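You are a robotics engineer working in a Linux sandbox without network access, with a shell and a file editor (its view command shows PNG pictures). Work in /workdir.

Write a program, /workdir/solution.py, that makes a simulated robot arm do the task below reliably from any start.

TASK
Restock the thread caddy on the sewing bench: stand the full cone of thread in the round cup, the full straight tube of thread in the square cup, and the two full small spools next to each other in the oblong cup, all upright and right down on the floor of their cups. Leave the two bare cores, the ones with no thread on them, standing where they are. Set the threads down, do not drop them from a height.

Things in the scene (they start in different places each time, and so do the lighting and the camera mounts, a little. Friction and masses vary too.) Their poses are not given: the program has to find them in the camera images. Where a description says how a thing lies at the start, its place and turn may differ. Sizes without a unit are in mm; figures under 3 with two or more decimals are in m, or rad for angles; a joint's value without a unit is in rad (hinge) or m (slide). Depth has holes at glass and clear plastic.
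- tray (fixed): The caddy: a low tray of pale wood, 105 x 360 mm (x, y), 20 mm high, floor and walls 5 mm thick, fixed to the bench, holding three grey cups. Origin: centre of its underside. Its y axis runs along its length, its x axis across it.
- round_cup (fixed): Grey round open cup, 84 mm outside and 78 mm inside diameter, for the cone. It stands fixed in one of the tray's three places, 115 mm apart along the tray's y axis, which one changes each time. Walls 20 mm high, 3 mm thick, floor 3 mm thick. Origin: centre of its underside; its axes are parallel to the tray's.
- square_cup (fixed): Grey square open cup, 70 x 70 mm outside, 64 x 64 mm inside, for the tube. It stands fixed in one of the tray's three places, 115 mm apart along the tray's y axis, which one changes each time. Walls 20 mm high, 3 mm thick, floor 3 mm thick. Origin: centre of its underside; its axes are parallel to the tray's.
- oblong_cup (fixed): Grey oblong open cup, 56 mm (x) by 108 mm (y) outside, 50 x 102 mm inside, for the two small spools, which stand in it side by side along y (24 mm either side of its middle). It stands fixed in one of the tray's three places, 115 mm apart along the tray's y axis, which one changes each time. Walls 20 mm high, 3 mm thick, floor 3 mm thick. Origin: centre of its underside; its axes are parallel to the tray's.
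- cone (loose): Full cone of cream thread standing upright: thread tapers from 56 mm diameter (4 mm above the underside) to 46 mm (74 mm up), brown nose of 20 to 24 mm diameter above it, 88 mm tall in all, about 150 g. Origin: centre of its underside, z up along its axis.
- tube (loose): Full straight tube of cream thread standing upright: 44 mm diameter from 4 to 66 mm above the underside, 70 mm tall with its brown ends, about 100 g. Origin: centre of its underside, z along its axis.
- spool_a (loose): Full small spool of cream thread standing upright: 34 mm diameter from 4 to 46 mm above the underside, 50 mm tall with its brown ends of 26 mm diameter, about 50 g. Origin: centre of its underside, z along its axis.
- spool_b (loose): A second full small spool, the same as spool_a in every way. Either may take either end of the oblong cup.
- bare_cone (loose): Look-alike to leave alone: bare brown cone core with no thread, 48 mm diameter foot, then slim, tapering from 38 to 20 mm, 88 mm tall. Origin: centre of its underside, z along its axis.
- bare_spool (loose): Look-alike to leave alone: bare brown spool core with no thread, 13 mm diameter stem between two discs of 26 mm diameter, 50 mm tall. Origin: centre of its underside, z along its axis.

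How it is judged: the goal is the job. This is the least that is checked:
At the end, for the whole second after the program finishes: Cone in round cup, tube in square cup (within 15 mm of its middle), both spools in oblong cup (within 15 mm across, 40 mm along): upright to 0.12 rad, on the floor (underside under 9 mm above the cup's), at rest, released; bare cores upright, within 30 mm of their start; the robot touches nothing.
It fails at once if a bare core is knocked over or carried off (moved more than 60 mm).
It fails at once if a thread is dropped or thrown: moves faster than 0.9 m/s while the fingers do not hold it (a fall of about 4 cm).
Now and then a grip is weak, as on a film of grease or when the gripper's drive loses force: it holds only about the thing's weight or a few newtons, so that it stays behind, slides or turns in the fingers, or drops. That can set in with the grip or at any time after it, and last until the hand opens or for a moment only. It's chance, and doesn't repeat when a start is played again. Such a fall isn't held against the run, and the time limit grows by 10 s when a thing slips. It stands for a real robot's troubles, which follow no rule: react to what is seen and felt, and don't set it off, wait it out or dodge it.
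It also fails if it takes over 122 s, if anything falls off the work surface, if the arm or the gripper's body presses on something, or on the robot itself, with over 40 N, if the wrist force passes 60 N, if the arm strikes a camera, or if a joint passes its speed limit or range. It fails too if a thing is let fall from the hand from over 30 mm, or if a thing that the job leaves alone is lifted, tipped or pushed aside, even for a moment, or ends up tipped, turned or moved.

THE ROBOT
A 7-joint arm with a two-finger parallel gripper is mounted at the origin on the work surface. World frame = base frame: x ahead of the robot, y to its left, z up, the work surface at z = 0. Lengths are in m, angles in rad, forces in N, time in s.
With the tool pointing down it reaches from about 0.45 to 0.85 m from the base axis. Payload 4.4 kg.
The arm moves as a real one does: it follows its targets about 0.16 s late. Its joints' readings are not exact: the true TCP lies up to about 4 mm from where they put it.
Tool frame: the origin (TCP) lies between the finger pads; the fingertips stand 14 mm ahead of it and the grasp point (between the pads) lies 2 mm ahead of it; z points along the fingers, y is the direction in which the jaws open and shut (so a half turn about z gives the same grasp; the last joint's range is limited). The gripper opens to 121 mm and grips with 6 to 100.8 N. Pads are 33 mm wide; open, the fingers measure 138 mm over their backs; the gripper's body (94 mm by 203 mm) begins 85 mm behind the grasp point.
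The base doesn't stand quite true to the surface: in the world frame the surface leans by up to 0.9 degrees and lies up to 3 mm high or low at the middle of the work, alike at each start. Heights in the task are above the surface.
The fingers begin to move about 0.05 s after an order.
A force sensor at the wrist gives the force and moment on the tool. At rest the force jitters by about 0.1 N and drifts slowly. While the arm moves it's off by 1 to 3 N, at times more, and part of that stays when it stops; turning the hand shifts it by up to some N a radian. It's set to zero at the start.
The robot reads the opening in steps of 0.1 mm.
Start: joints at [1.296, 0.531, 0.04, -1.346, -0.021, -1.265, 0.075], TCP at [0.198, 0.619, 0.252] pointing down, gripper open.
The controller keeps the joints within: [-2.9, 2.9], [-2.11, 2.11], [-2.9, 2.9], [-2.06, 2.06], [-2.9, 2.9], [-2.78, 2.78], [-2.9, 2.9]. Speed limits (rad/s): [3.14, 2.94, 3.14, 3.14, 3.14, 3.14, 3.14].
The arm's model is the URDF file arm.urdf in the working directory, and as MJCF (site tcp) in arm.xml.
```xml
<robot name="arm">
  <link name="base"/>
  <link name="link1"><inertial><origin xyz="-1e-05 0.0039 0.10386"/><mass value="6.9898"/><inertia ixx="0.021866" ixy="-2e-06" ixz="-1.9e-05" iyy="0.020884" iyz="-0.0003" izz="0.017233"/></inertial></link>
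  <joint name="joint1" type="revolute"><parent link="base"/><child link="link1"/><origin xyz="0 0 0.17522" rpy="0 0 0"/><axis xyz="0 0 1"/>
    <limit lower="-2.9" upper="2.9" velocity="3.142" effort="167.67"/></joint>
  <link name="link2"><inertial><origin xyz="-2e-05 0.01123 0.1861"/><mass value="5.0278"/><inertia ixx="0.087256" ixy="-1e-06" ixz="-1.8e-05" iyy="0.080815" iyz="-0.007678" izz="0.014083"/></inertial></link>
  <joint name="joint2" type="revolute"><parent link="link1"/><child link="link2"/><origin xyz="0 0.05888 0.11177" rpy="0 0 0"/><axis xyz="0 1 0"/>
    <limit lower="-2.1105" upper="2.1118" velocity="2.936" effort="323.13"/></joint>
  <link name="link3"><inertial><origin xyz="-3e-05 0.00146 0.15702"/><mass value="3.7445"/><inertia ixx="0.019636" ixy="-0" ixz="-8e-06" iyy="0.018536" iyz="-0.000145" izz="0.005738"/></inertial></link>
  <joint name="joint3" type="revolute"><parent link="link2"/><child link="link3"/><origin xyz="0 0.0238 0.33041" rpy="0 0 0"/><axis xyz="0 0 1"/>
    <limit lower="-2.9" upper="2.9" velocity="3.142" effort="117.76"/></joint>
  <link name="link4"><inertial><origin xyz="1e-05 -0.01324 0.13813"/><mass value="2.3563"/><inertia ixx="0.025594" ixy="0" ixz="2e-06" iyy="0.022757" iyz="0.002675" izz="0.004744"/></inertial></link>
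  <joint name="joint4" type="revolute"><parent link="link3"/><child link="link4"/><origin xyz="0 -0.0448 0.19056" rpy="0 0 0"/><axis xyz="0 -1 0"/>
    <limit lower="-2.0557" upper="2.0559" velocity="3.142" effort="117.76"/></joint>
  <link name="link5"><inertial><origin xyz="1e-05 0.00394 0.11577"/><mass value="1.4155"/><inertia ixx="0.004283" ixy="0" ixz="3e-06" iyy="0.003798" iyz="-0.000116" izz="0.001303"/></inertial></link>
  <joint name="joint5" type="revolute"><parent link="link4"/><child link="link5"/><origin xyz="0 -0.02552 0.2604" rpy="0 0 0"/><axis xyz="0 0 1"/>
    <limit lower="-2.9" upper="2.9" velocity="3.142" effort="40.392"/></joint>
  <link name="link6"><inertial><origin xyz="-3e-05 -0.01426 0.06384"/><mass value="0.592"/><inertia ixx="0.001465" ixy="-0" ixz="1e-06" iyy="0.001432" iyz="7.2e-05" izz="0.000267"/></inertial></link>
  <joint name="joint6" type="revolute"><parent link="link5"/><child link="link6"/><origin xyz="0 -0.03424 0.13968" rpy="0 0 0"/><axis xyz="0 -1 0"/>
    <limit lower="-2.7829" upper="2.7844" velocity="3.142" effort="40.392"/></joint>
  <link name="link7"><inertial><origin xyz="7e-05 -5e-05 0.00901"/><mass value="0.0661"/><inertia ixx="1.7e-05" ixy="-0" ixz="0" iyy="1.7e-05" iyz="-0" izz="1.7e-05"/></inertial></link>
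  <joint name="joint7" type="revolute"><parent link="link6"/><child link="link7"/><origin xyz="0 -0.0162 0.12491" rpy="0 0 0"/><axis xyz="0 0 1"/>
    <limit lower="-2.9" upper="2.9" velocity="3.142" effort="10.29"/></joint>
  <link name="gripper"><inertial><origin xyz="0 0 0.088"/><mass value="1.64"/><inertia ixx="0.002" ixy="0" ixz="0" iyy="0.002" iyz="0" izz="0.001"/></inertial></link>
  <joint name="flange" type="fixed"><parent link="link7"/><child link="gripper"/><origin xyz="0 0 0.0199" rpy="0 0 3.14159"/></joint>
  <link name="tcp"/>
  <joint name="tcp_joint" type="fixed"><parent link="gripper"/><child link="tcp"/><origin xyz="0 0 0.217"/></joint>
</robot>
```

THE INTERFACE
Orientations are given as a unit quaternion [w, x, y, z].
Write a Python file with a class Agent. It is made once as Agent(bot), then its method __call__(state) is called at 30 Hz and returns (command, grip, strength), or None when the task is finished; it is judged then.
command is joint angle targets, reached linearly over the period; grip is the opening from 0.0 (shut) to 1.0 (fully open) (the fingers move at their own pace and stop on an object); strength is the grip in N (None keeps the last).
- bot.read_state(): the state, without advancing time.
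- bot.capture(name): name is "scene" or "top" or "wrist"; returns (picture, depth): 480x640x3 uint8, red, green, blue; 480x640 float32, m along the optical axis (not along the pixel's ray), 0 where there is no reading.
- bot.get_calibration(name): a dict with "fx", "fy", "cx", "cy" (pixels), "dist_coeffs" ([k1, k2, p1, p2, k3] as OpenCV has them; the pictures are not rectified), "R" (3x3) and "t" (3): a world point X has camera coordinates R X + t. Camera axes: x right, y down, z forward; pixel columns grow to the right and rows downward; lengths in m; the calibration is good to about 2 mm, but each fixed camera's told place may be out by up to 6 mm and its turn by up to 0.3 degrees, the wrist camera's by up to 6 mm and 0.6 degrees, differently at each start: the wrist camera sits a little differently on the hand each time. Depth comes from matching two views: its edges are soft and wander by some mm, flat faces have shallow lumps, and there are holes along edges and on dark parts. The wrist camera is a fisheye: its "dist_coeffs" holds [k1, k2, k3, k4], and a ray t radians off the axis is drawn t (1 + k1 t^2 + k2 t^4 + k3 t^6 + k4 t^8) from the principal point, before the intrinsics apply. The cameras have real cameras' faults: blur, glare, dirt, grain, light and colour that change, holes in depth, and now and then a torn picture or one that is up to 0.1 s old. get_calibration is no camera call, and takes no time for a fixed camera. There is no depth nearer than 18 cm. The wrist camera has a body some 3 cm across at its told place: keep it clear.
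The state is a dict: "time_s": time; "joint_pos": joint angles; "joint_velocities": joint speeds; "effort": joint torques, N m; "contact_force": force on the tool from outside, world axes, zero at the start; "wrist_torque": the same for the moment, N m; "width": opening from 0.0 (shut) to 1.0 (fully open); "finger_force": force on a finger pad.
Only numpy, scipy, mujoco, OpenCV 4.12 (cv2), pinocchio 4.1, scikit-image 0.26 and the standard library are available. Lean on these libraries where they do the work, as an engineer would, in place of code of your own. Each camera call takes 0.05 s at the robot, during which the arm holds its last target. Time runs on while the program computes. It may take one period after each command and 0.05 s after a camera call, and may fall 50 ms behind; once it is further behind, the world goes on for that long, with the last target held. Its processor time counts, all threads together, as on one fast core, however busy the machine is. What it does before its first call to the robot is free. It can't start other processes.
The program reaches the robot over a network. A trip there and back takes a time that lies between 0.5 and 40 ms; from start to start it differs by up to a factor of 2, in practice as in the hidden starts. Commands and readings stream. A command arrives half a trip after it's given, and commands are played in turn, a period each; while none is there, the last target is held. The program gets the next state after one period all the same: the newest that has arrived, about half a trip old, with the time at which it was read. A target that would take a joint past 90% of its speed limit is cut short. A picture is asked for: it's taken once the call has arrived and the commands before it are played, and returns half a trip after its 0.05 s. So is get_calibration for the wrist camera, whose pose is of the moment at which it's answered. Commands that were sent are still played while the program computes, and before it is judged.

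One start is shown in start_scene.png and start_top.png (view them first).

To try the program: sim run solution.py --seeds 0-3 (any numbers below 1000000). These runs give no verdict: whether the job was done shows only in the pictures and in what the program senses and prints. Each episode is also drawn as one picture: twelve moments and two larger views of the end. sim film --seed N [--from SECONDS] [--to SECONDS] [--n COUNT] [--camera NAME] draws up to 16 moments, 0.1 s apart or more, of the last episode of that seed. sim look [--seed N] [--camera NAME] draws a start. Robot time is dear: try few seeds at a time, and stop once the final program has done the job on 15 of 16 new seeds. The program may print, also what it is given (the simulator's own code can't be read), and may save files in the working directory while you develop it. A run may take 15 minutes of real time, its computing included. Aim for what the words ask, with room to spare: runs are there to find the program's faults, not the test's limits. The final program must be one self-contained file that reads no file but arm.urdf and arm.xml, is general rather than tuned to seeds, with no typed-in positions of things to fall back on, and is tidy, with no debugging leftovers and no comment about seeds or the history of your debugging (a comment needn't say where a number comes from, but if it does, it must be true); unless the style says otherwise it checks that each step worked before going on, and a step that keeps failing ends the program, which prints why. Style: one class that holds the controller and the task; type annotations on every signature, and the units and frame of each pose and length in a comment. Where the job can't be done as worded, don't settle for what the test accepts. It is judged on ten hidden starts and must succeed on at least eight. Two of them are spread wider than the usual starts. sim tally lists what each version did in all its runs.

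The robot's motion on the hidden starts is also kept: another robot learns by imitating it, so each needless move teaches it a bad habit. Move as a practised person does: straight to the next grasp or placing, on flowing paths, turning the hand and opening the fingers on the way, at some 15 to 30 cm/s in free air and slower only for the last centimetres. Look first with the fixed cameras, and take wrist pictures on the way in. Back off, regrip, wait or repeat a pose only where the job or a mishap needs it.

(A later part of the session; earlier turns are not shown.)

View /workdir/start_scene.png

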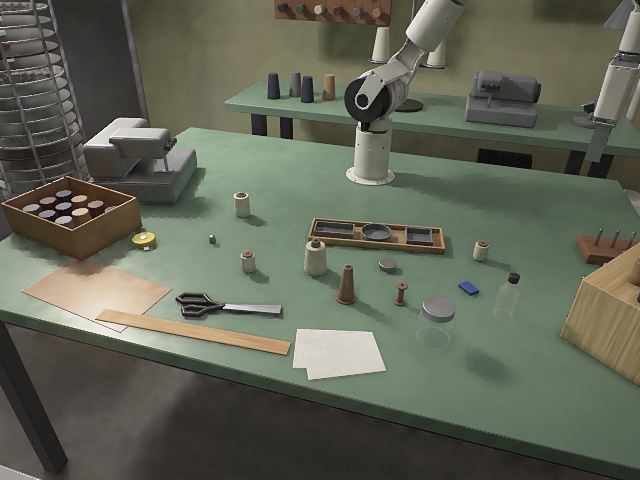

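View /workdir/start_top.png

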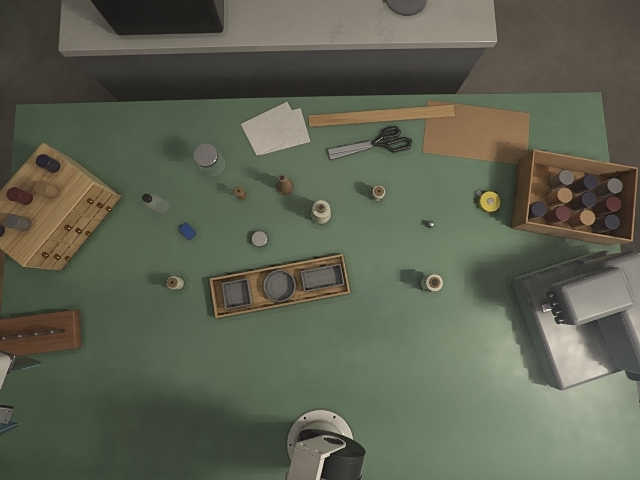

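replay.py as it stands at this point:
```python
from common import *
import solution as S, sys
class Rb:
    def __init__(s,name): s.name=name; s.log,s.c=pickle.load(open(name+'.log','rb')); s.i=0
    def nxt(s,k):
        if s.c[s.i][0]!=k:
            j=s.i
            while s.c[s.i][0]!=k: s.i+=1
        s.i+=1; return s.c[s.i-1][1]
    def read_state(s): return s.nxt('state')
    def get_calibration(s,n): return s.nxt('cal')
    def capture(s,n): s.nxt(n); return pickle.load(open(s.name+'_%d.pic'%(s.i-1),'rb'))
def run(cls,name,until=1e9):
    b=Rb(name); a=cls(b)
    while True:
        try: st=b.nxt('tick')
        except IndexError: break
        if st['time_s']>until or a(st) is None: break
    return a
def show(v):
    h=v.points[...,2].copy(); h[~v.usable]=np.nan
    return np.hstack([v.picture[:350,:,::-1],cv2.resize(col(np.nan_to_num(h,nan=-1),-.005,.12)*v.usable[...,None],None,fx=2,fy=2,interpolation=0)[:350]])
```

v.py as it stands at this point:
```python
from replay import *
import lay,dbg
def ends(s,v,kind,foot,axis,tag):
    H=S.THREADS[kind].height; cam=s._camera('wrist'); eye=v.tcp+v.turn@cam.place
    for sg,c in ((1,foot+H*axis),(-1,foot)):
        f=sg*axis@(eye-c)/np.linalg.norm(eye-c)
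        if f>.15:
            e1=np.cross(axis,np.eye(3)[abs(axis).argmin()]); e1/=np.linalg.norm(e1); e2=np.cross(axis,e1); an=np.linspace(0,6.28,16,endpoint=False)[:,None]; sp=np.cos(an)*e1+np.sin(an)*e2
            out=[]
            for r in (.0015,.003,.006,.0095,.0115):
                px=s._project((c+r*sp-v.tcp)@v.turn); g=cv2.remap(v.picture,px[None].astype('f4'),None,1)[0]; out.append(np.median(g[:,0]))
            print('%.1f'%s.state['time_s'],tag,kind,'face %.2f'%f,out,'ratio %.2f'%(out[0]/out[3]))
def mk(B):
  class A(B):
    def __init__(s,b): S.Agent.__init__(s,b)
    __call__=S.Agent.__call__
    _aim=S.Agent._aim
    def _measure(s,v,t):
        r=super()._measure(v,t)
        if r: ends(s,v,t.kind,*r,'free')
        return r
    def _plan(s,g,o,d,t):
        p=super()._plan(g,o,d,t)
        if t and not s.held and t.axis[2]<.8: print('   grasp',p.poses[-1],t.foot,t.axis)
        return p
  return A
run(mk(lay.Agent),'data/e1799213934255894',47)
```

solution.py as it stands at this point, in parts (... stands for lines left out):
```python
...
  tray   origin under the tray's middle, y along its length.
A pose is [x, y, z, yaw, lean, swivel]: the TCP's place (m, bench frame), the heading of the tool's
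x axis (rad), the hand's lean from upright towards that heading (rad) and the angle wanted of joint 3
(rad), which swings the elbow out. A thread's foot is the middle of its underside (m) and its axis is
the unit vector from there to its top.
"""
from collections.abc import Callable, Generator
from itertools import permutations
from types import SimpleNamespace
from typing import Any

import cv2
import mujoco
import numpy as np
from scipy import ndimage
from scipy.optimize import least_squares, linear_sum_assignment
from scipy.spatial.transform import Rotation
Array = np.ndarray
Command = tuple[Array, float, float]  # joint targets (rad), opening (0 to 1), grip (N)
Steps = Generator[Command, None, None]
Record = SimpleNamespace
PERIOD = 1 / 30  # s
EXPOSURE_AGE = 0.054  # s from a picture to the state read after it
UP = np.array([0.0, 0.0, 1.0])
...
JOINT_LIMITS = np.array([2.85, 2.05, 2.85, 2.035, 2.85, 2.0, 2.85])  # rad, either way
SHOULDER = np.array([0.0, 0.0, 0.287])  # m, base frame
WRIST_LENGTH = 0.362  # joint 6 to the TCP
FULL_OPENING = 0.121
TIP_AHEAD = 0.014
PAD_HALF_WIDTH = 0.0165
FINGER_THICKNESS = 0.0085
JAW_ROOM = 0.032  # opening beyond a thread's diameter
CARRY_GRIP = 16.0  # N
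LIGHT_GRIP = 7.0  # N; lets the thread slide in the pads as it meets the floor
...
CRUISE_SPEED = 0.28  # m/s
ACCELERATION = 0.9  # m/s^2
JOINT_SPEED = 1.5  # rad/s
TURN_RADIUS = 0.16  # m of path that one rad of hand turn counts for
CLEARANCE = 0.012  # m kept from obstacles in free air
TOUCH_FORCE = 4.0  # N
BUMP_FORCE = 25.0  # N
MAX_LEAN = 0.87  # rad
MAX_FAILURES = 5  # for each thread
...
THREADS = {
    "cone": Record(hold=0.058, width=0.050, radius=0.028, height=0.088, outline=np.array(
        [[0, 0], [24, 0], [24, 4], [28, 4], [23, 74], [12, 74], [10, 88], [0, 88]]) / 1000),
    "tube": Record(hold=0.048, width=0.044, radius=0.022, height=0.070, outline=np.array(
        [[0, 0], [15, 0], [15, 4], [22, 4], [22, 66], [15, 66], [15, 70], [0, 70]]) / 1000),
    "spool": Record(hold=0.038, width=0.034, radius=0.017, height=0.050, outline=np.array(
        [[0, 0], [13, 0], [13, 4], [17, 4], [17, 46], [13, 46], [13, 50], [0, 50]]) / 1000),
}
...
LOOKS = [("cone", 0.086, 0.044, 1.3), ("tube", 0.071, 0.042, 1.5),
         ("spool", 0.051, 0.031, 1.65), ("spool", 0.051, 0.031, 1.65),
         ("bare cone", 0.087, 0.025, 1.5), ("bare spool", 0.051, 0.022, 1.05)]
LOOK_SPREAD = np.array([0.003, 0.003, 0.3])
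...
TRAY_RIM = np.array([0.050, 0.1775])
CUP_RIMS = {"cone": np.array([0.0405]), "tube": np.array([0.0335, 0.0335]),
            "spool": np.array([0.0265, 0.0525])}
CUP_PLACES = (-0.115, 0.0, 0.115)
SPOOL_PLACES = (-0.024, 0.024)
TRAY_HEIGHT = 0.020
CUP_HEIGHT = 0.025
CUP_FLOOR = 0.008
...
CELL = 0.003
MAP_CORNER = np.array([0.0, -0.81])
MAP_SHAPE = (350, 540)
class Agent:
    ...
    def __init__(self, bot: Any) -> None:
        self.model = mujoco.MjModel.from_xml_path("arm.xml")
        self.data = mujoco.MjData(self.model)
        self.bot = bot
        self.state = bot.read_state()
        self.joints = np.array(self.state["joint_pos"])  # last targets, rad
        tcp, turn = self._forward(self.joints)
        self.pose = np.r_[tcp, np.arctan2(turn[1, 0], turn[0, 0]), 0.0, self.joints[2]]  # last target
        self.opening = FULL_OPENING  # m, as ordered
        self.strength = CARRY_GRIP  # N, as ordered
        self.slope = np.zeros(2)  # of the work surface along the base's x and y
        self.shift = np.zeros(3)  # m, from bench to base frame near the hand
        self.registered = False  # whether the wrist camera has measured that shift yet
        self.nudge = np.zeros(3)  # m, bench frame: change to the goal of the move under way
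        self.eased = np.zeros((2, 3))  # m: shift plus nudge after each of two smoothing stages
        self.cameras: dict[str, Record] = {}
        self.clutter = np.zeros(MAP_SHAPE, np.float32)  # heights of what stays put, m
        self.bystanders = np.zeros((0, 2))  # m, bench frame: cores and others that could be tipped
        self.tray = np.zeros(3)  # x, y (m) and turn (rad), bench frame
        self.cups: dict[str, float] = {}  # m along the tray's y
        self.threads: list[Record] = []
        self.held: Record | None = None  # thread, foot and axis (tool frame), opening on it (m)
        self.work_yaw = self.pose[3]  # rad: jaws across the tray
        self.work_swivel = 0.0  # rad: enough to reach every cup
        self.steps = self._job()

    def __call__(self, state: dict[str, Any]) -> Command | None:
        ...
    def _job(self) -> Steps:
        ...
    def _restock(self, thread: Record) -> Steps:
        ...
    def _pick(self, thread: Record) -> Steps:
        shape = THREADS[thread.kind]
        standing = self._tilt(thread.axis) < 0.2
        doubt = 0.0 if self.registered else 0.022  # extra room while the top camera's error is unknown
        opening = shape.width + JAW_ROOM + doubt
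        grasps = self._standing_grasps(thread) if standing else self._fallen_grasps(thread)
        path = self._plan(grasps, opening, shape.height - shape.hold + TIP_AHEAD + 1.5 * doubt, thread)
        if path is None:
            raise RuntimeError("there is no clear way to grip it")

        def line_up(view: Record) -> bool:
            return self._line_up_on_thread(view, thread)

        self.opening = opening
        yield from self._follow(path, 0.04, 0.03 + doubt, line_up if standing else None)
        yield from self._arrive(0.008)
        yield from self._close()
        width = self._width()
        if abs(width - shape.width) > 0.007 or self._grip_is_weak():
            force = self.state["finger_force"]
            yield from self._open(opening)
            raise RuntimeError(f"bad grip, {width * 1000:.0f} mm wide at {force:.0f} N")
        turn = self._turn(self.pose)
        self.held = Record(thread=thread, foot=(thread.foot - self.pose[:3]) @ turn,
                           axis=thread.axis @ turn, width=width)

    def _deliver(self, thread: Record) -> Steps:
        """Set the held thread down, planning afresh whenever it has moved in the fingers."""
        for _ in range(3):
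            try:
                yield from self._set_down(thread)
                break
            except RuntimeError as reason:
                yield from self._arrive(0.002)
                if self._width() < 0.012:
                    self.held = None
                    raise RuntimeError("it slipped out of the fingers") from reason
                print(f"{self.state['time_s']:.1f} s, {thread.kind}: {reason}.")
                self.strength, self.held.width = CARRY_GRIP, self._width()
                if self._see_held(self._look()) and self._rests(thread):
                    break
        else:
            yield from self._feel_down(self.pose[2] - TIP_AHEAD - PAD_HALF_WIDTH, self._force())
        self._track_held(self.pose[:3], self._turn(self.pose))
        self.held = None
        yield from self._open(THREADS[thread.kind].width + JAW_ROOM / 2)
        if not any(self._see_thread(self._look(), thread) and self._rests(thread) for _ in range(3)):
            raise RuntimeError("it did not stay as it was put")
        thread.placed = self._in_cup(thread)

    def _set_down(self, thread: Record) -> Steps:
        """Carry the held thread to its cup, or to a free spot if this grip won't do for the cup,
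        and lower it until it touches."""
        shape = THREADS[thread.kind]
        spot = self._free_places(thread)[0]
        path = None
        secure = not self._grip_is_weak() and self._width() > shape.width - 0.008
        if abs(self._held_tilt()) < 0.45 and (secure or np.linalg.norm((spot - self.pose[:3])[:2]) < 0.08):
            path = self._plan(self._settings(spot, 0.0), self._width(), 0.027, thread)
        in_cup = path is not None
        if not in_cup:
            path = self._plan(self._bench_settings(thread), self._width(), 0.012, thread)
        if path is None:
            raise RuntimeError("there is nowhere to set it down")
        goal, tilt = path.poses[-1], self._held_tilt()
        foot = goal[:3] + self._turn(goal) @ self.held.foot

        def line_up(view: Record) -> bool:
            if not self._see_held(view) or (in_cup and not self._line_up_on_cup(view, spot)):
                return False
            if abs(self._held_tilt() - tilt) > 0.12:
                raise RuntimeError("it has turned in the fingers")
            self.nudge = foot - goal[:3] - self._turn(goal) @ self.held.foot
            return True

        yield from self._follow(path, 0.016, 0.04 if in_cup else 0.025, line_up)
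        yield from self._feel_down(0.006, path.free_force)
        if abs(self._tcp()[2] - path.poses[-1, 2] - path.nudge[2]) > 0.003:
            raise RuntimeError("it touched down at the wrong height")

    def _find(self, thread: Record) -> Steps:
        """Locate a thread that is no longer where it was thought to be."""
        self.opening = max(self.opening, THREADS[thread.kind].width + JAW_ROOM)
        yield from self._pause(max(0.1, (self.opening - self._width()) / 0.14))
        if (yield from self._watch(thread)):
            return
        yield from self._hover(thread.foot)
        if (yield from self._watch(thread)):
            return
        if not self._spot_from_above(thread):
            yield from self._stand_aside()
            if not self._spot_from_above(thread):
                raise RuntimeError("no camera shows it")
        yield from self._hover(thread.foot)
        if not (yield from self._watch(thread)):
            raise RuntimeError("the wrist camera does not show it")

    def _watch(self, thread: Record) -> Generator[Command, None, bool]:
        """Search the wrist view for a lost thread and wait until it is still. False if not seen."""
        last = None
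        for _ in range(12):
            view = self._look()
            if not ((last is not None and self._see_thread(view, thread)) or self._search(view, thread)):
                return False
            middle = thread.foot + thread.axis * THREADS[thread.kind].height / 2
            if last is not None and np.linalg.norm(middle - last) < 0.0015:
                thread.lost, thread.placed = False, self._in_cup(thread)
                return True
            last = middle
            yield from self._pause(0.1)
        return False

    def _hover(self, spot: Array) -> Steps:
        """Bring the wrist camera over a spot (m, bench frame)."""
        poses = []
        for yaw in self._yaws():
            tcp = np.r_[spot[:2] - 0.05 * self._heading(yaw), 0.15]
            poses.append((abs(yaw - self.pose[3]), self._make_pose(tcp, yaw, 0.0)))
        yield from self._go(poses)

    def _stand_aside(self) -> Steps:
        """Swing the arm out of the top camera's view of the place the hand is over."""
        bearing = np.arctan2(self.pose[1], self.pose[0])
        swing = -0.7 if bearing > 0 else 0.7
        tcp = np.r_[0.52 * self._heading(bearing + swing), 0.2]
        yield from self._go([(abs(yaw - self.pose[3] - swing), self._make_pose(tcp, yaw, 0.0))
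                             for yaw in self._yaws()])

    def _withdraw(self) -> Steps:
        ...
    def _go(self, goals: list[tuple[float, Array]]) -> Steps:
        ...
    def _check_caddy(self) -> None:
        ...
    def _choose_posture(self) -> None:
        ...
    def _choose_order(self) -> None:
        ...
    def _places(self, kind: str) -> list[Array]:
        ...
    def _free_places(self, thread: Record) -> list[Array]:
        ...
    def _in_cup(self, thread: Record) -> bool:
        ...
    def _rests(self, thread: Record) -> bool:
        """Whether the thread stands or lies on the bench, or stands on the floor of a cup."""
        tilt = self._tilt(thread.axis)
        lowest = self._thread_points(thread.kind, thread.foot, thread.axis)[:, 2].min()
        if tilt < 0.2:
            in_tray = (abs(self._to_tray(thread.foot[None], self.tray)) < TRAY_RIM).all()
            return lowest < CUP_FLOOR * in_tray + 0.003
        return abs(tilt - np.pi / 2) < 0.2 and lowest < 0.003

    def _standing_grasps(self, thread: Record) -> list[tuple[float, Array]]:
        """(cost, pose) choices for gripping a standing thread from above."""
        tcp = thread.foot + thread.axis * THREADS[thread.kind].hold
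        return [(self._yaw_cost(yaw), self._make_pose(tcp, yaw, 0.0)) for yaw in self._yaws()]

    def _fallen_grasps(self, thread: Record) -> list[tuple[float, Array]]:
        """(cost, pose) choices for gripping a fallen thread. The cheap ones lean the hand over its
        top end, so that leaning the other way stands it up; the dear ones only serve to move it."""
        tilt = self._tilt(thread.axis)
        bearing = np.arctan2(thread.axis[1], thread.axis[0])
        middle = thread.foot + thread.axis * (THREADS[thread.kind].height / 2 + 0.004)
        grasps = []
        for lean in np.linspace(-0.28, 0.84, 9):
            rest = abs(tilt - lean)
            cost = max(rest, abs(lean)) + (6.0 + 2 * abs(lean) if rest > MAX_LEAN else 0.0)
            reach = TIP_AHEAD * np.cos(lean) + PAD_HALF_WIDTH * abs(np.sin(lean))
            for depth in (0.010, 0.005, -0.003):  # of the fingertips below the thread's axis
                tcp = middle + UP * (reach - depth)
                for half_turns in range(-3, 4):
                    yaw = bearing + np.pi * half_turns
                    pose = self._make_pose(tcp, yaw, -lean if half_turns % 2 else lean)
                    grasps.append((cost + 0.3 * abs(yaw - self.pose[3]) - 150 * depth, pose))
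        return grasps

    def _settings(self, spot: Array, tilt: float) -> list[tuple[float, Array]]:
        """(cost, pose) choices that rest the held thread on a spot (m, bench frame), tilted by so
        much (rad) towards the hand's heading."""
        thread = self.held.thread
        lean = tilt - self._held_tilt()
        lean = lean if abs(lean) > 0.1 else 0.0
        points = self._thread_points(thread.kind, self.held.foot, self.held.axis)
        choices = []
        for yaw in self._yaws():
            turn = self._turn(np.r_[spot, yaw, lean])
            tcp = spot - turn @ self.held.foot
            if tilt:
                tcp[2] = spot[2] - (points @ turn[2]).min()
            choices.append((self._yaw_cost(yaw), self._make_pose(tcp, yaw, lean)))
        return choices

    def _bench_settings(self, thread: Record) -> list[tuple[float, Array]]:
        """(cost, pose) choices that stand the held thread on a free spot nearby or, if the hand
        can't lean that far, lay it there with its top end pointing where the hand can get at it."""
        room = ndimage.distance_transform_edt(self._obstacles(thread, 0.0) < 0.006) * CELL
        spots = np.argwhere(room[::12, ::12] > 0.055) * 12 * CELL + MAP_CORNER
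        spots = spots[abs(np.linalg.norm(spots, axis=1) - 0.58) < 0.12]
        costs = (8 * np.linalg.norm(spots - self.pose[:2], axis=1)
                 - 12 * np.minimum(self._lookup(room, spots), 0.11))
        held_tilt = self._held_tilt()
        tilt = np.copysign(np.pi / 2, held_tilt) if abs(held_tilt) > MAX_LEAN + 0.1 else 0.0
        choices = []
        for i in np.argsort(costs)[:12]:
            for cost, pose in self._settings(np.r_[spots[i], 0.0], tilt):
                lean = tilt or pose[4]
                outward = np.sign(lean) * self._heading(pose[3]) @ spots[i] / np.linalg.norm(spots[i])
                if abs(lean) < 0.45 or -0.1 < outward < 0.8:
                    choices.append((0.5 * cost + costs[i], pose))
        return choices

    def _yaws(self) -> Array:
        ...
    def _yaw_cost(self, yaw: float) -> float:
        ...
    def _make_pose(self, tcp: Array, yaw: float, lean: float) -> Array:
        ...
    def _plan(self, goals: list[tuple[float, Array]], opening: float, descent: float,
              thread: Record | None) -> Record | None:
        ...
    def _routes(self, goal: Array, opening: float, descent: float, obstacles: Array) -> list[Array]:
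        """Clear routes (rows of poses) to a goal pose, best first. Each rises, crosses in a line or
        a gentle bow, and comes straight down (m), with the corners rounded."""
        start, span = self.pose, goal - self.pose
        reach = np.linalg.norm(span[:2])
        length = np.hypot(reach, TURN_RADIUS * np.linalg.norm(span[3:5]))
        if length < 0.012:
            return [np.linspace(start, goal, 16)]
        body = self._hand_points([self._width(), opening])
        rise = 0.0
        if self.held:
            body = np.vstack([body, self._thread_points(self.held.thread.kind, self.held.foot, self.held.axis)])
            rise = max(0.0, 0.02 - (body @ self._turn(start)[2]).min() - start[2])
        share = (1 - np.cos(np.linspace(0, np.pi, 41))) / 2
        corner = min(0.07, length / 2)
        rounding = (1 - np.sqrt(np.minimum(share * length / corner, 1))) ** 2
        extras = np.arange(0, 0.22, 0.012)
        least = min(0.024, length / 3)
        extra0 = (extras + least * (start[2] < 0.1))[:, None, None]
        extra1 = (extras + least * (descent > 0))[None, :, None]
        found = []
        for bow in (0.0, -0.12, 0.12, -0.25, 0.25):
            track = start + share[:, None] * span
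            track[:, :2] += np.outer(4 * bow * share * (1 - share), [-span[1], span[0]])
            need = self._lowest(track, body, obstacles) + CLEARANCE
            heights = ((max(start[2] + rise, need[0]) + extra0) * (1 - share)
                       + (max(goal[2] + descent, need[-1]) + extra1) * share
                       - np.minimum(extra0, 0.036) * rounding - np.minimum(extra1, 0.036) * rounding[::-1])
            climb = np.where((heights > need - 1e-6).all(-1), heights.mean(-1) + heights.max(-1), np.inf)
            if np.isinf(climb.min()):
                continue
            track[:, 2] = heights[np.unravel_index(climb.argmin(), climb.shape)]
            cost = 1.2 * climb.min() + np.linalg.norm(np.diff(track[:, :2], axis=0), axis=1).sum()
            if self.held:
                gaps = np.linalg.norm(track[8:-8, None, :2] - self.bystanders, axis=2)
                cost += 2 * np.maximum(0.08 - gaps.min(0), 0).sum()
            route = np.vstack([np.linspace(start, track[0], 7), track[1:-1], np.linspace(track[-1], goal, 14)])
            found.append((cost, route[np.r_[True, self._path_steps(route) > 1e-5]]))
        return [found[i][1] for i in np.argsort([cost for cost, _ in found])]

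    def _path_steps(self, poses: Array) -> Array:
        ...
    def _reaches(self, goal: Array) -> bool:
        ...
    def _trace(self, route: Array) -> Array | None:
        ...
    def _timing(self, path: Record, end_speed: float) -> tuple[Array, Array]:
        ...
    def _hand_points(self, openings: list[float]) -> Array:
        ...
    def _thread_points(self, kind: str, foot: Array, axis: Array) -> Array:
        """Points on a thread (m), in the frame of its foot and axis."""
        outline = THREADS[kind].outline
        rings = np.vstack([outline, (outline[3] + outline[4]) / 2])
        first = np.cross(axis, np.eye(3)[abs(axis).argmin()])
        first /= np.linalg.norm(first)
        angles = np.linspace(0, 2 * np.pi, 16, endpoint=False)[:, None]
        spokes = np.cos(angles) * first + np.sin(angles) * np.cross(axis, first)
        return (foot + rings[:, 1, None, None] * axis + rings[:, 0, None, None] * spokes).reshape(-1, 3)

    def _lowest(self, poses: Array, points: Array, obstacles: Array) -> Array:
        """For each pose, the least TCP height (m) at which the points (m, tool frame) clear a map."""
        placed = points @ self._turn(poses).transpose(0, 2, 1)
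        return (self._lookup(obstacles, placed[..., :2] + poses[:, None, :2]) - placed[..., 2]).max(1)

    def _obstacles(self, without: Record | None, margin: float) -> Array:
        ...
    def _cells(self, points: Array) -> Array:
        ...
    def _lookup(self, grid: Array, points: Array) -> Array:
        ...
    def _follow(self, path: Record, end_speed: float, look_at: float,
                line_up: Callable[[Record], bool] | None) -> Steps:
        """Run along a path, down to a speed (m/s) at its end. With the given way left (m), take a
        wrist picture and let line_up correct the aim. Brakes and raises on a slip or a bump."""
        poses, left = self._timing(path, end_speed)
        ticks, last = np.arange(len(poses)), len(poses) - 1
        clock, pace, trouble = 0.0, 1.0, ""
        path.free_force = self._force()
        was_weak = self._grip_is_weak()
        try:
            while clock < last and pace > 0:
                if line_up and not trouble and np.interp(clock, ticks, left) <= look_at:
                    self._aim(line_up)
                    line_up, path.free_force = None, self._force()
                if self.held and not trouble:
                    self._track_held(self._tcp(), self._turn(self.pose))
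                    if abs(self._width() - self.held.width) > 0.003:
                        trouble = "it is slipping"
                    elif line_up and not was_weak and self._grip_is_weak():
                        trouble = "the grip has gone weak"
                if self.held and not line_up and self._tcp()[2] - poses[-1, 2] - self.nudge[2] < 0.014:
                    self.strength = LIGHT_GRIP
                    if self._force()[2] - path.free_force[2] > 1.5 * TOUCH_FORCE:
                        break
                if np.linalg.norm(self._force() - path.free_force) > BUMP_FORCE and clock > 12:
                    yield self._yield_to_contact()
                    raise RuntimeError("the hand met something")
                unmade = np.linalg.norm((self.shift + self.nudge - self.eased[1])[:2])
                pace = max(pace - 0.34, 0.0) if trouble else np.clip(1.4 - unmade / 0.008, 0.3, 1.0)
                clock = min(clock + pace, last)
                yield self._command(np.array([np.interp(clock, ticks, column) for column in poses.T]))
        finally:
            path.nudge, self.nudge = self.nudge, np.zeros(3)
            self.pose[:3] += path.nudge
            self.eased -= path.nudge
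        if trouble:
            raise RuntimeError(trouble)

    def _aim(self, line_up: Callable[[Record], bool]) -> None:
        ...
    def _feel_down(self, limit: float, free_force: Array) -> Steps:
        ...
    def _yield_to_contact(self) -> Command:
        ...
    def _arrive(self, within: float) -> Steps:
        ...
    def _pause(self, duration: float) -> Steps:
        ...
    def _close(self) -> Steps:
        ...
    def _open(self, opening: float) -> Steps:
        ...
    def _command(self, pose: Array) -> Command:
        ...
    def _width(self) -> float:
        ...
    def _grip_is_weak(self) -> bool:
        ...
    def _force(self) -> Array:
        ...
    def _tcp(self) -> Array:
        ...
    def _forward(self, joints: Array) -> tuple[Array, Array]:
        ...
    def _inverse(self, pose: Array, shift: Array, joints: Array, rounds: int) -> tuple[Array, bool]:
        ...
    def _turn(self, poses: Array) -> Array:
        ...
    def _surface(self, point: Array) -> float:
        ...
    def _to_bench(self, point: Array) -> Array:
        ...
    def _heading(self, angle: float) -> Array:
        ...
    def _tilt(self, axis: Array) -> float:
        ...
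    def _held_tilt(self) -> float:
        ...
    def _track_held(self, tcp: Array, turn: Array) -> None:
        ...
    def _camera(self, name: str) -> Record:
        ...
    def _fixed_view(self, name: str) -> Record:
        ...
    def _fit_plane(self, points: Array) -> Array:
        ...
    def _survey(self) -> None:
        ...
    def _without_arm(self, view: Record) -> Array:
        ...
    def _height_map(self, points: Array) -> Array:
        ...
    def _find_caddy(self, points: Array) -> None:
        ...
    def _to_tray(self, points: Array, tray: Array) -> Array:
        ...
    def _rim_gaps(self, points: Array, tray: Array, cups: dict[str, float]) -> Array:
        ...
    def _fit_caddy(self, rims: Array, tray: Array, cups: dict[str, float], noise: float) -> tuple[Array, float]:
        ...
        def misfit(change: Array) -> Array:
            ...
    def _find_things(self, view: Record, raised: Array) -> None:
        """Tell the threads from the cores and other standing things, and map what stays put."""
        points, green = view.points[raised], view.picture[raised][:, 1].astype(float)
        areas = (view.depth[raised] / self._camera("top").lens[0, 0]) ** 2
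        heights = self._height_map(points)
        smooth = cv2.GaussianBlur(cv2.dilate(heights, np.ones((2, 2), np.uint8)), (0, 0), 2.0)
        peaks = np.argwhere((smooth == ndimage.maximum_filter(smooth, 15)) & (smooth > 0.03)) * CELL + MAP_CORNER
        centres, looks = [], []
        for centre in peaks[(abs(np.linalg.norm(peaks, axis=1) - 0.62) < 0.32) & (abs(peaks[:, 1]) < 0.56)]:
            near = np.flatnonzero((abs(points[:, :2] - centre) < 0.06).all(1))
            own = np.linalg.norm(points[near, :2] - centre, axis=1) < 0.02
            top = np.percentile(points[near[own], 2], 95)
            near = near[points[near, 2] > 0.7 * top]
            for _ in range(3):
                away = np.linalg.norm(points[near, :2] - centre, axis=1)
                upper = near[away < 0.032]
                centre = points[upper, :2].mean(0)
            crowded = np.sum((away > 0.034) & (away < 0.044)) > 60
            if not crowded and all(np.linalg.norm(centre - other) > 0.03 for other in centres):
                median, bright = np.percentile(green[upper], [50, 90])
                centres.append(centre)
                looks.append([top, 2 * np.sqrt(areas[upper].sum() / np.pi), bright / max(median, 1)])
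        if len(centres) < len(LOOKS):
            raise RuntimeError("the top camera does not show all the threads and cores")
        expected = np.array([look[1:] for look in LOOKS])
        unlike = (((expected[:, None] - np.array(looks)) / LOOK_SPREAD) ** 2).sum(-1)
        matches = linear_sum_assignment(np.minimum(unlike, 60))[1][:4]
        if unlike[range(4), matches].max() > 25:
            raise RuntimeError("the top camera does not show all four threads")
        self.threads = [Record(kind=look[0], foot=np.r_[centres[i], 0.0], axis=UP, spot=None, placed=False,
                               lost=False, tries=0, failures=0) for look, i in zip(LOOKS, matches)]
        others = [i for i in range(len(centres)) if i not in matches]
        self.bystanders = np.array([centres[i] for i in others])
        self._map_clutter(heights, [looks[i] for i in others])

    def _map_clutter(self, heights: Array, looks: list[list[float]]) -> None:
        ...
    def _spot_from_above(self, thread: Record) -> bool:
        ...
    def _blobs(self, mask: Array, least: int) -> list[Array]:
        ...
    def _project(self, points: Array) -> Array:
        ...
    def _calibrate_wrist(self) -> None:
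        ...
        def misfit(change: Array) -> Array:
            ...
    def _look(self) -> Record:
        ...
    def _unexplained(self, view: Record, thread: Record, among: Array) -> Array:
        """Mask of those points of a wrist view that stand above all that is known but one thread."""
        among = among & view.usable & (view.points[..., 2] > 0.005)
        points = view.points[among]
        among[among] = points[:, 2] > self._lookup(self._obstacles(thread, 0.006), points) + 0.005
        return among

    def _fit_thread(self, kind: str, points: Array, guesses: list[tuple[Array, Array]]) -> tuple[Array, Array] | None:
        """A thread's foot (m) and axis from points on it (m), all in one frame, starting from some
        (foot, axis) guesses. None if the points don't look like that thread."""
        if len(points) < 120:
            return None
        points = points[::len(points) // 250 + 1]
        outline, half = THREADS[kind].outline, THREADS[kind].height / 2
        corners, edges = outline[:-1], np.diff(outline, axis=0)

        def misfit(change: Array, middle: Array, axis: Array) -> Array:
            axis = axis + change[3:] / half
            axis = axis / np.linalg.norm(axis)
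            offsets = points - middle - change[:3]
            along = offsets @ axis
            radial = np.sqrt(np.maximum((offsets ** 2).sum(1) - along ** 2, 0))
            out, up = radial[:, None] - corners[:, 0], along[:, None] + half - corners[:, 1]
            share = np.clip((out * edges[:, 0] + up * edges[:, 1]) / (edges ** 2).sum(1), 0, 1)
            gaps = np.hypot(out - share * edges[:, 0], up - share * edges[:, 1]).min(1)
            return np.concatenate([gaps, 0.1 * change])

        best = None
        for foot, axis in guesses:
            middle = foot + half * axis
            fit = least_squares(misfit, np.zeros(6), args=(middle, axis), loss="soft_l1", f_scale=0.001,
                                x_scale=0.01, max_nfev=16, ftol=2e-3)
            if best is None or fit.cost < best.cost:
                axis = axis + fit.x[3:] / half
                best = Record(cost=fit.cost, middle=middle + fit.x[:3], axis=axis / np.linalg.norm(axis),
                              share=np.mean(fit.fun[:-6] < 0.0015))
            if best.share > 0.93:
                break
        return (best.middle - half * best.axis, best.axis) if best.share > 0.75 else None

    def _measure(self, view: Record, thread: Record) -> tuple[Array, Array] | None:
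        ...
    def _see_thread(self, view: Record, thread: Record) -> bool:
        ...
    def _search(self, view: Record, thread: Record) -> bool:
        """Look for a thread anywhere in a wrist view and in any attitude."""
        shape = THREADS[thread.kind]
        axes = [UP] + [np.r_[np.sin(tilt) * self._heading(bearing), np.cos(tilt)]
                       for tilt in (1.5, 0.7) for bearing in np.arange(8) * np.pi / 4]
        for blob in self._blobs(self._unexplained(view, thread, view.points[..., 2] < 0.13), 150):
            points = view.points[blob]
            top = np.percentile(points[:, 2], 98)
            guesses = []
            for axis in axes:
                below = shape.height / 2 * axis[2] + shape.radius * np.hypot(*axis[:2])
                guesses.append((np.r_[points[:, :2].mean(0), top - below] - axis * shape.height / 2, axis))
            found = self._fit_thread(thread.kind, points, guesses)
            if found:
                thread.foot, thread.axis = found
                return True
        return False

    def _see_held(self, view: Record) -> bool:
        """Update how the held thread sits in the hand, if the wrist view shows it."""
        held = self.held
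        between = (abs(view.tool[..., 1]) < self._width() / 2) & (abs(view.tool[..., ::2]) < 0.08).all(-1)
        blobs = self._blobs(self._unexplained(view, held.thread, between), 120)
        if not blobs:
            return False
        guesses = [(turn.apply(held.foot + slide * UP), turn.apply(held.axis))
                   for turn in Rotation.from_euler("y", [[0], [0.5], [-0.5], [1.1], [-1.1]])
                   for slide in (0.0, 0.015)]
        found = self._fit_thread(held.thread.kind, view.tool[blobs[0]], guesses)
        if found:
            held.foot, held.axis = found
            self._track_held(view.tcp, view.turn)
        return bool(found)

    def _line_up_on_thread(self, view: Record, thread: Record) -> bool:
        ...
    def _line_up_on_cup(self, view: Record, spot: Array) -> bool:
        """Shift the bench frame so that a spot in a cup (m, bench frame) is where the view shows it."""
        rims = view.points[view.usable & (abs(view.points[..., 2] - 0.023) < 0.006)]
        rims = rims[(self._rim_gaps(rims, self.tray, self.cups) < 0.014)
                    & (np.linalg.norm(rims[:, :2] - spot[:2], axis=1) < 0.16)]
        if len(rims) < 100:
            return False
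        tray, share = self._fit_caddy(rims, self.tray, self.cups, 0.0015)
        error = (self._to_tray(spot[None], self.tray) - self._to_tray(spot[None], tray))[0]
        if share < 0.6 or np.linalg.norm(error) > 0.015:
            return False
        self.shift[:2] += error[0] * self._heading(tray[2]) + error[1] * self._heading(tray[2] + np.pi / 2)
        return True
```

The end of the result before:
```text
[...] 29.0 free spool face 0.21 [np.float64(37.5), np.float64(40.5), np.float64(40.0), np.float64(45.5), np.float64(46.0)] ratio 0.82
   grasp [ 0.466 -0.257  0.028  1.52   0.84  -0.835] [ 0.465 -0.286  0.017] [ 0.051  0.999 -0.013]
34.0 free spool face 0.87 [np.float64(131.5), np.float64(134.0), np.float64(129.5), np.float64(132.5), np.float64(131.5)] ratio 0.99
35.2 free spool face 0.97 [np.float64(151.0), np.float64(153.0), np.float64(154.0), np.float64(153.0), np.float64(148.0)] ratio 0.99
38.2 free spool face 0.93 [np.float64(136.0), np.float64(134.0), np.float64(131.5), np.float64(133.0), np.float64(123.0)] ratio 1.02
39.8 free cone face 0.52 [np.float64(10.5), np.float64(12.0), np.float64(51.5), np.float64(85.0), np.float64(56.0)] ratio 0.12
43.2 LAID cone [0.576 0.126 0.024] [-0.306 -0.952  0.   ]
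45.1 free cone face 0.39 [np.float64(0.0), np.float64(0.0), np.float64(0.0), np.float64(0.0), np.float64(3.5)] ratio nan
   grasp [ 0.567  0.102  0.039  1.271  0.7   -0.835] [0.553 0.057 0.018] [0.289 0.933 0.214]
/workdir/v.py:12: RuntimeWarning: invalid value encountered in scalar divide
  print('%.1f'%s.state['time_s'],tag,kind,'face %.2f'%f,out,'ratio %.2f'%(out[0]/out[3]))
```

```bash
cd /workdir; python - <<'E'
s=open('solution.py').read()
def rep(a,b):
    global s
    assert s.count(a)==1,(s.count(a),a); s=s.replace(a,b)
def block(a,b,new):
    global s
    i=s.index(a); j=s.index(b,i); s=s[:i]+new+s[j:]

rep("line_up if standing else None)","None if thread.seen_close else line_up)")
rep('''        standing = self._tilt(thread.axis) < 0.2
''','')
rep("        grasps = self._standing_grasps(thread) if standing else self._fallen_grasps(thread)\n",
    "        grasps = self._standing_grasps(thread) if self._tilt(thread.axis) < 0.2 else self._fallen_grasps(thread)\n")
rep("        doubt = 0.0 if self.registered else 0.022  # extra room while the top camera's error is unknown\n",
    "        doubt = 0.0 if self.registered or thread.seen_close else 0.022  # m of room for the top camera's error\n")
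rep('''        thread.placed = self._in_cup(thread)

    def _set_down''','''        thread.seen_close, thread.placed = True, self._in_cup(thread)
        thread.lost = not (thread.placed or thread.top_known)

    def _set_down''')
block("        shape = THREADS[thread.kind]\n        spot = self._free_places","    def _find(",'''        spot = self._free_places(thread)[0]
        secure = not self._grip_is_weak() and self._width() > THREADS[thread.kind].width - 0.008
        path = None
        if abs(self._held_tilt()) < 0.45 and (secure or np.linalg.norm((spot - self.pose[:3])[:2]) < 0.08):
            drift = np.zeros(3) if self.cup_shift is None else self.cup_shift - self.shift
            choices = [(cost, pose) for cost, pose in self._settings(spot, 0.0)]
            path = self._plan(choices, self._width(), 0.027, thread, drift)
        to_cup = path is not None
        if not to_cup:
            path = self._plan(self._bench_settings(thread), self._width(), 0.012, thread)
        if path is None:
            raise RuntimeError("there is nowhere to set it down")
        goal, tilt = path.poses[-1], self._held_tilt()

        def line_up(view: Record) -> bool:
            if not self._see_held(view) or (to_cup and not self._line_up_on_cup(view, spot)):
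                return False
            if abs(self._held_tilt() - tilt) > 0.12:
                raise RuntimeError("it has turned in the fingers")
            turn = self._turn(goal)
            if to_cup:
                self.nudge = spot - goal[:3] - turn @ self.held.foot
            else:
                self.nudge = -UP * (goal[2] + (self._held_points() @ turn[2]).min())
            return True

        yield from self._follow(path, 0.016, 0.04 if to_cup else 0.025, line_up)
        if to_cup:
            self.cup_shift = self.shift.copy()
        yield from self._feel_down(0.004, path.free_force)
        if abs(self._tcp()[2] - goal[2] - path.nudge[2]) > 0.003:
            raise RuntimeError("it did not touch down at the height expected")

''')
rep("            choices = [(cost, pose) for cost, pose in self._settings(spot, 0.0)]\n            path = self._plan(choices, self._width(), 0.027, thread, drift)\n",
    "            path = self._plan(self._settings(spot + drift * [1, 1, 0], 0.0), self._width(), 0.027, thread)\n")
rep("        self.nudge = np.zeros(3)  # m","        self.cup_shift: Array | None = None  # m, that shift as last measured over the caddy\n        self.nudge = np.zeros(3)  # m")
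block("    def _find(self","    def _stand_aside",'''    def _find(self, thread: Record) -> Steps:
        """Locate a thread that is no longer where it was thought to be, and tell its top end."""
        self.opening = max(self.opening, THREADS[thread.kind].width + JAW_ROOM)
        yield from self._pause(max(0.1, (self.opening - self._width()) / 0.14))
        seen = yield from self._watch(thread)
        if not seen:
            yield from self._go(self._overhead_views(thread.foot))
            seen = yield from self._watch(thread)
        if not seen:
            if not self._spot_from_above(thread):
                yield from self._stand_aside()
                if not self._spot_from_above(thread):
                    raise RuntimeError("no camera shows it")
            yield from self._go(self._overhead_views(thread.foot))
            seen = yield from self._watch(thread)
        if seen and not thread.top_known:
            thread.lost = False
            yield from self._go(self._end_views(thread))
            seen = yield from self._watch(thread)
        if not seen:
            raise RuntimeError("the wrist camera does not show it")
        thread.lost, thread.seen_close, thread.placed = False, True, self._in_cup(thread)

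    def _watch(self, thread: Record) -> Generator[Command, None, bool]:
        """Search the wrist view for a thread and wait until it is still. False if it doesn't show."""
        half = THREADS[thread.kind].height / 2
        last_middle, last_sign = None, 0
        for _ in range(15):
            view = self._look()
            followed = last_middle is not None and self._see_thread(view, thread)
            if not (followed or self._search(view, thread)):
                return False
            middle, sign = thread.foot + half * thread.axis, self._way_up(view, thread)
            if followed and np.linalg.norm(middle - last_middle) < 0.001:
                thread.top_known = sign == last_sign != 0
                if thread.top_known and sign < 0:
                    thread.foot, thread.axis = middle + half * thread.axis, -thread.axis
                self.shift[2] += view.rise
                return True
            last_middle, last_sign = middle, sign
            yield from self._pause(0.1)
        return False

''')
rep('''    def _settings(self''','''    def _overhead_views(self, spot: Array) -> list[tuple[float, Array]]:
        """(cost, pose) choices that bring the wrist camera over a spot (m, bench frame)."""
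        return [(abs(yaw - self.pose[3]), self._make_pose(np.r_[spot[:2] - 0.04 * self._heading(yaw), 0.15], yaw, 0.0))
                for yaw in self._yaws()]

    def _end_views(self, thread: Record) -> list[tuple[float, Array]]:
        """(cost, pose) choices from which the wrist camera sees a whole thread and one end of it."""
        middle = thread.foot + thread.axis * THREADS[thread.kind].height / 2
        if abs(thread.axis[2]) > 0.6:
            return self._overhead_views(middle)
        views = [(cost + 9.0, pose) for cost, pose in self._overhead_views(middle)]
        for half_turns in range(-3, 4):
            yaw = np.arctan2(thread.axis[1], thread.axis[0]) + np.pi * half_turns
            for lean in (0.5, -0.72):
                tcp = middle - self._turn(np.r_[middle, yaw, lean]) @ [0.035, 0.0, 0.11]
                over_foot = (lean > 0) == bool(half_turns % 2)
                views.append((abs(yaw - self.pose[3]) + 0.5 * over_foot, self._make_pose(tcp, yaw, lean)))
        return views

    def _settings(self''')
block("    def _fallen_grasps","    def _overhead_views",'''    def _fallen_grasps(self, thread: Record) -> list[tuple[float, Array]]:
        """(cost, pose) choices for gripping a fallen thread. The cheap ones lean the hand over its
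        top end, so that leaning the other way stands it up; the dear ones only serve to move it.
        One that stands on its head is gripped so that it can be laid on its side."""
        shape, tilt = THREADS[thread.kind], self._tilt(thread.axis)
        middle = thread.foot + thread.axis * (shape.height / 2 + 0.004)
        if tilt > np.pi - 0.3:
            tcp = thread.foot + thread.axis * 0.4 * shape.height
            return [(self._yaw_cost(yaw), self._make_pose(tcp + np.r_[0.014 * lean * self._heading(yaw), 0], yaw, lean))
                    for yaw in self._yaws() for lean in (-0.78, 0.78)]
        bearing = np.arctan2(thread.axis[1], thread.axis[0])
        grasps = []
        for lean in np.linspace(-0.28, 0.84, 17):
            rest = abs(tilt - lean)
            cost = max(rest, abs(lean)) + (6.0 + 2 * abs(lean) if rest > MAX_LEAN else 0.0)
            reach = TIP_AHEAD * np.cos(lean) + PAD_HALF_WIDTH * abs(np.sin(lean))
            depths = [0.011, 0.008] + [0.003, -0.003] * (abs(lean) < 0.15).item()  # of the tips below the axis
            for depth, half_turns in product(depths, range(-3, 4)):
                yaw = bearing + np.pi * half_turns
                pose = self._make_pose(middle + UP * (reach - depth), yaw, -lean if half_turns % 2 else lean)
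                grasps.append((cost + 0.3 * abs(yaw - self.pose[3]) - 150 * depth, pose))
        return grasps

''')
rep("[0.011, 0.008] + [0.003, -0.003] * (abs(lean) < 0.15).item()  # of the tips below the axis","(0.011, 0.008, 0.003, -0.003) if abs(lean) < 0.15 else (0.011, 0.008)  # tips below the axis")
rep("import permutations","import permutations, product")
rep('''        thread = self.held.thread
        lean = tilt''','''        lean = tilt''')
rep("        points = self._thread_points(thread.kind, self.held.foot, self.held.axis)\n        choices","        points = self._held_points()\n        choices")
rep("np.vstack([body, self._thread_points(self.held.thread.kind, self.held.foot, self.held.axis)])","np.vstack([body, self._held_points()])")
rep('''    def _lowest(self''','''    def _held_points(self) -> Array:
        """Points on the held thread (m, tool frame)."""
        return self._thread_points(self.held.thread.kind, self.held.foot, self.held.axis)

    def _lowest(self''')
block("        choices = []\n        for i in np.argsort(costs)[:12]","    def _yaws",'''        hand = self._hand_points([THREADS[thread.kind].width + JAW_ROOM])
        obstacles = self._obstacles(thread, 0.015)
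        choices = []
        for i in np.argsort(costs)[:20]:
            for cost, pose in self._settings(np.r_[spots[i], 0.0], tilt):
                leaning = np.r_[pose[:2], 0.028, pose[3], tilt / 2 or pose[4]]
                outward = np.sign(leaning[4]) * self._heading(pose[3]) @ spots[i] / np.linalg.norm(spots[i])
                if abs(leaning[4]) > 0.45 and not -0.1 < outward < 0.8:
                    continue
                if not tilt or self._lowest(leaning[None], hand, obstacles)[0] < leaning[2]:
                    choices.append((0.5 * cost + costs[i], pose))
        return choices

''')
rep('''            need = self._lowest(track, body, obstacles) + CLEARANCE
''','''            need = self._lowest(track, body, obstacles) + CLEARANCE
            if any(thread.lost for thread in self.threads):
                need = np.maximum(need, 0.125)  # above a thread that may be anywhere
''')
block("        tilt = self._tilt(thread.axis)\n        lowest =","    def _standing_grasps",'''        lowest = self._thread_points(thread.kind, thread.foot, thread.axis)[:, 2].min()
        if abs(thread.axis[2]) > 0.98:
            in_tray = (abs(self._to_tray(thread.foot[None], self.tray)) < TRAY_RIM).all()
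            return lowest < CUP_FLOOR * in_tray + 0.003
        return abs(thread.axis[2]) < 0.2 and lowest < 0.003

''')
block("                if self.held and not trouble:\n","                if np.linalg.norm(self._force() - path.free_force)",'''                landing = not line_up and self._tcp()[2] - poses[-1, 2] - self.nudge[2] < 0.014
                if self.held and not trouble:
                    self._track_held(self._tcp(), self._turn(self.pose))
                    if abs(self._width() - self.held.width) > 0.003:
                        trouble = "it is slipping"
                    elif self._grip_is_weak() and not (was_weak or landing):
                        trouble = "the grip has gone weak"
                if trouble and not line_up:
                    yield self._yield_to_contact()  # shut fingers must not come down on the thread
                    break
                if self.held and landing:
                    self.strength = LIGHT_GRIP
                    if self._force()[2] - path.free_force[2] > 1.5 * TOUCH_FORCE:
                        break
''')
rep('''lost=False, tries=0, failures=0) for''','''lost=False, seen_close=False, top_known=True, tries=0, failures=0)
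                        for''')
# rim fit: coarse search first
rep('''        tray, share = self._fit_caddy(rims, self.tray, self.cups, 0.0015)
''','''        starts = [self.tray + [dx, dy, 0] for dx, dy in product(np.linspace(-0.012, 0.012, 7), repeat=2)]
        few = rims[::len(rims) // 300 + 1]
        misses = [np.minimum(self._rim_gaps(few, start, self.cups), 0.005).mean()
                  + 0.005 * np.linalg.norm(start - self.tray) for start in starts]
        tray, share = self._fit_caddy(rims, starts[np.argmin(misses)], self.cups, 0.0015)
''')
rep("self.cups) < 0.014)","self.cups) < 0.018)")
rep("np.linalg.norm(error) > 0.015:","np.linalg.norm(error) > 0.02:")
rep("            if best.share > 0.93:\n","            if best.share > enough:\n")
rep("    def _fit_thread(self, kind: str, points: Array, guesses: list[tuple[Array, Array]]) -> tuple[Array, Array] | None:",
    "    def _fit_thread(self, kind: str, points: Array, guesses: list[tuple[Array, Array]],\n                    enough: float = 0.9) -> tuple[Array, Array] | None:")
rep("(foot, axis) guesses. None if the points don't look like that thread.","(foot, axis) guesses until a large enough share of the points fits. None if the points don't\n        look like that thread.")
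block("        axes = [UP] + [np.r_","    def _see_held",'''        lying = [np.r_[self._heading(bearing), 0.0] for bearing in np.arange(8) * np.pi / 4]
        axes = [UP, *lying, *((axis + UP) / np.sqrt(2) for axis in lying), -UP]
        for blob in self._blobs(self._unexplained(view, thread, view.points[..., 2] < 0.13), 150):
            points = view.points[blob]
            top = np.percentile(points[:, 2], 98)
            guesses = []
            for axis in axes:
                below = shape.height / 2 * abs(axis[2]) + shape.radius * np.hypot(*axis[:2])
                guesses.append((np.r_[points[:, :2].mean(0), top - below] - axis * shape.height / 2, axis))
            found = self._fit_thread(thread.kind, points, guesses, 0.98)
            if found and -0.003 < self._thread_points(thread.kind, *found)[:, 2].min() < CUP_HEIGHT + 0.003:
                thread.foot, thread.axis = found
                return True
        return False

    def _way_up(self, view: Record, thread: Record) -> int:
        """1 if the wrist view bears out which end of a thread is its top, -1 if it is the other end,
        0 if it can't tell. The top has a dark hole in its middle; the underside is plain brown."""
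        shape = THREADS[thread.kind]
        eye = view.tcp + view.turn @ self._camera("wrist").place
        side = 1 if thread.axis @ (eye - thread.foot - thread.axis * shape.height / 2) > 0 else -1
        end = thread.foot + thread.axis * shape.height * (side > 0)
        if abs(thread.axis @ (eye - end)) < 0.4 * np.linalg.norm(eye - end):
            return 0
        if thread.kind == "cone":
            return 1  # its shape shows the way up once an end is in view
        spokes = self._spokes(thread.axis)
        samples = np.vstack([end + radius * spokes for radius in (0.001, 0.003, 0.0105)])
        pixels = self._project((samples - view.tcp) @ view.turn).astype(np.float32)
        colours = cv2.remap(view.picture, pixels[None], None, cv2.INTER_LINEAR)[0].astype(float)
        middle, ring = np.split(colours, [2 * len(spokes)])
        if np.mean(ring[:, 0] > 1.2 * ring[:, 2] + 4) < 0.7:
            return 0
        darkness = (np.percentile(middle[:, 0], 25) + 3) / (np.median(ring[:, 0]) + 3)
        return side if darkness < 0.65 else -side if darkness > 0.8 else 0

''')
block("        first = np.cross(axis, np.eye","    def _held_points",'''        return (foot + rings[:, 1, None, None] * axis + rings[:, 0, None, None] * self._spokes(axis)).reshape(-1, 3)

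    def _spokes(self, axis: Array) -> Array:
        """Unit vectors all around an axis."""
        first = np.cross(axis, np.eye(3)[abs(axis).argmin()])
        first /= np.linalg.norm(first)
        angles = np.linspace(0, 2 * np.pi, 16, endpoint=False)[:, None]
        return np.cos(angles) * first + np.sin(angles) * np.cross(axis, first)

''')
open('solution.py','w').write(s)
E
cat > v.py <<'E'
# offline: run the search and the end test on every recorded wrist picture with the hand empty
from replay import *
import time
for n,sel in (('data/e1799213934255894',{7.7:'spool',7.9:'spool',10.8:'spool',17.3:'spool',18.6:'spool',23.9:'spool',28.8:'spool',34.0:'spool',39.8:'cone',44.8:'cone',45.1:'cone',53.8:'cone',58.2:'cone'}),('data/e1799213786434',{2.5:'spool',5.7:'spool',13.4:'spool',22.0:'spool',25.5:'spool',26.9:'tube',30.6:'tube',7.0:'cone',9.9:'cone'})):
    b=Rb(n); a=S.Agent(b); a._survey(); a._calibrate_wrist()
    for t in a.threads: t.lost=True
    for i,x in enumerate(b.c):
        if x[0]=='wrist' and i>b.i and b.c[i+1][0]=='state':
            T=round(b.c[i+1][1]['time_s'],1)
            if T in sel:
                b.i=i-1; a.shift=[l[5] for l in b.log if l[0]['time_s']<T-.1][-1]; v=a._look(); th=S.Record(kind=sel[T],foot=None,axis=None); t0=time.process_time()
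                ok=a._search(v,th); print(T,sel[T],ok,th.foot,th.axis,ok and a._way_up(v,th),'%.2f'%(time.process_time()-t0))
E
export OMP_NUM_THREADS=1 OPENBLAS_NUM_THREADS=1; python v.py
```

```text
7.7 spool True [0.6483 0.2004 0.0168] [-0.0384 -0.9992 -0.0086] 0 0.09
7.9 spool True [0.6463 0.1504 0.0165] [ 0.0393  0.9992 -0.005 ] 0 0.02
10.8 spool True [0.6486 0.1618 0.0161] [0.0514 0.9985 0.0203] 0 0.03
17.3 spool True [0.6472 0.1999 0.0001] [ 0.0037 -0.0036  1.    ] 0 0.01
18.6 spool True [0.648  0.2    0.0002] [-0.0146 -0.0065  0.9999] -1 0.13
23.9 spool True [ 0.4192 -0.3159  0.0502] [-0.0105 -0.0122 -0.9999] -1 0.12
28.8 spool True [ 0.465  -0.2862  0.0165] [0.0368 0.9993 0.0078] 0 0.01
34.0 spool True [ 0.4693 -0.2342  0.0501] [-0.0135  0.009  -0.9999] 1 0.15
39.8 cone True [0.5626 0.0124 0.0003] [ 0.0006 -0.0017  1.    ] 1 0.01
44.8 cone False None None False 0.12
45.1 cone False None None False 0.13
53.8 cone True [0.5751 0.1217 0.088 ] [ 0.0209 -0.0354 -0.9992] 1 0.10
58.2 cone True [0.5773 0.1175 0.088 ] [ 0.0124  0.     -0.9999] 1 0.11
2.5 spool True [0.3748 0.2345 0.0002] [-0.0021  0.0068  1.    ] 1 0.15
5.7 spool True [ 0.4485 -0.0009  0.0081] [-0.0058 -0.0056  1.    ] 1 0.13
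7.0 cone True [0.6021 0.0063 0.0004] [-0.0031  0.0073  1.    ] 1 0.16
9.9 cone True [0.4626 0.0885 0.0081] [-0.0007 -0.0022  1.    ] 1 0.01
13.4 spool True [0.4469 0.0002 0.0082] [-0.0029 -0.0058  1.    ] 1 0.12
22.0 spool True [0.4475 0.0002 0.058 ] [-0.0023 -0.0116 -0.9999] -1 0.14
25.5 spool True [ 0.4495 -0.0025  0.0582] [ 0.0029  0.0057 -1.    ] -1 0.14
26.9 tube True [ 0.6029 -0.1483  0.0003] [ 0.0043 -0.0056  1.    ] 1 0.15
30.6 tube True [0.4825 0.2014 0.0784] [-0.0058  0.0031 -1.    ] -1 0.14
```

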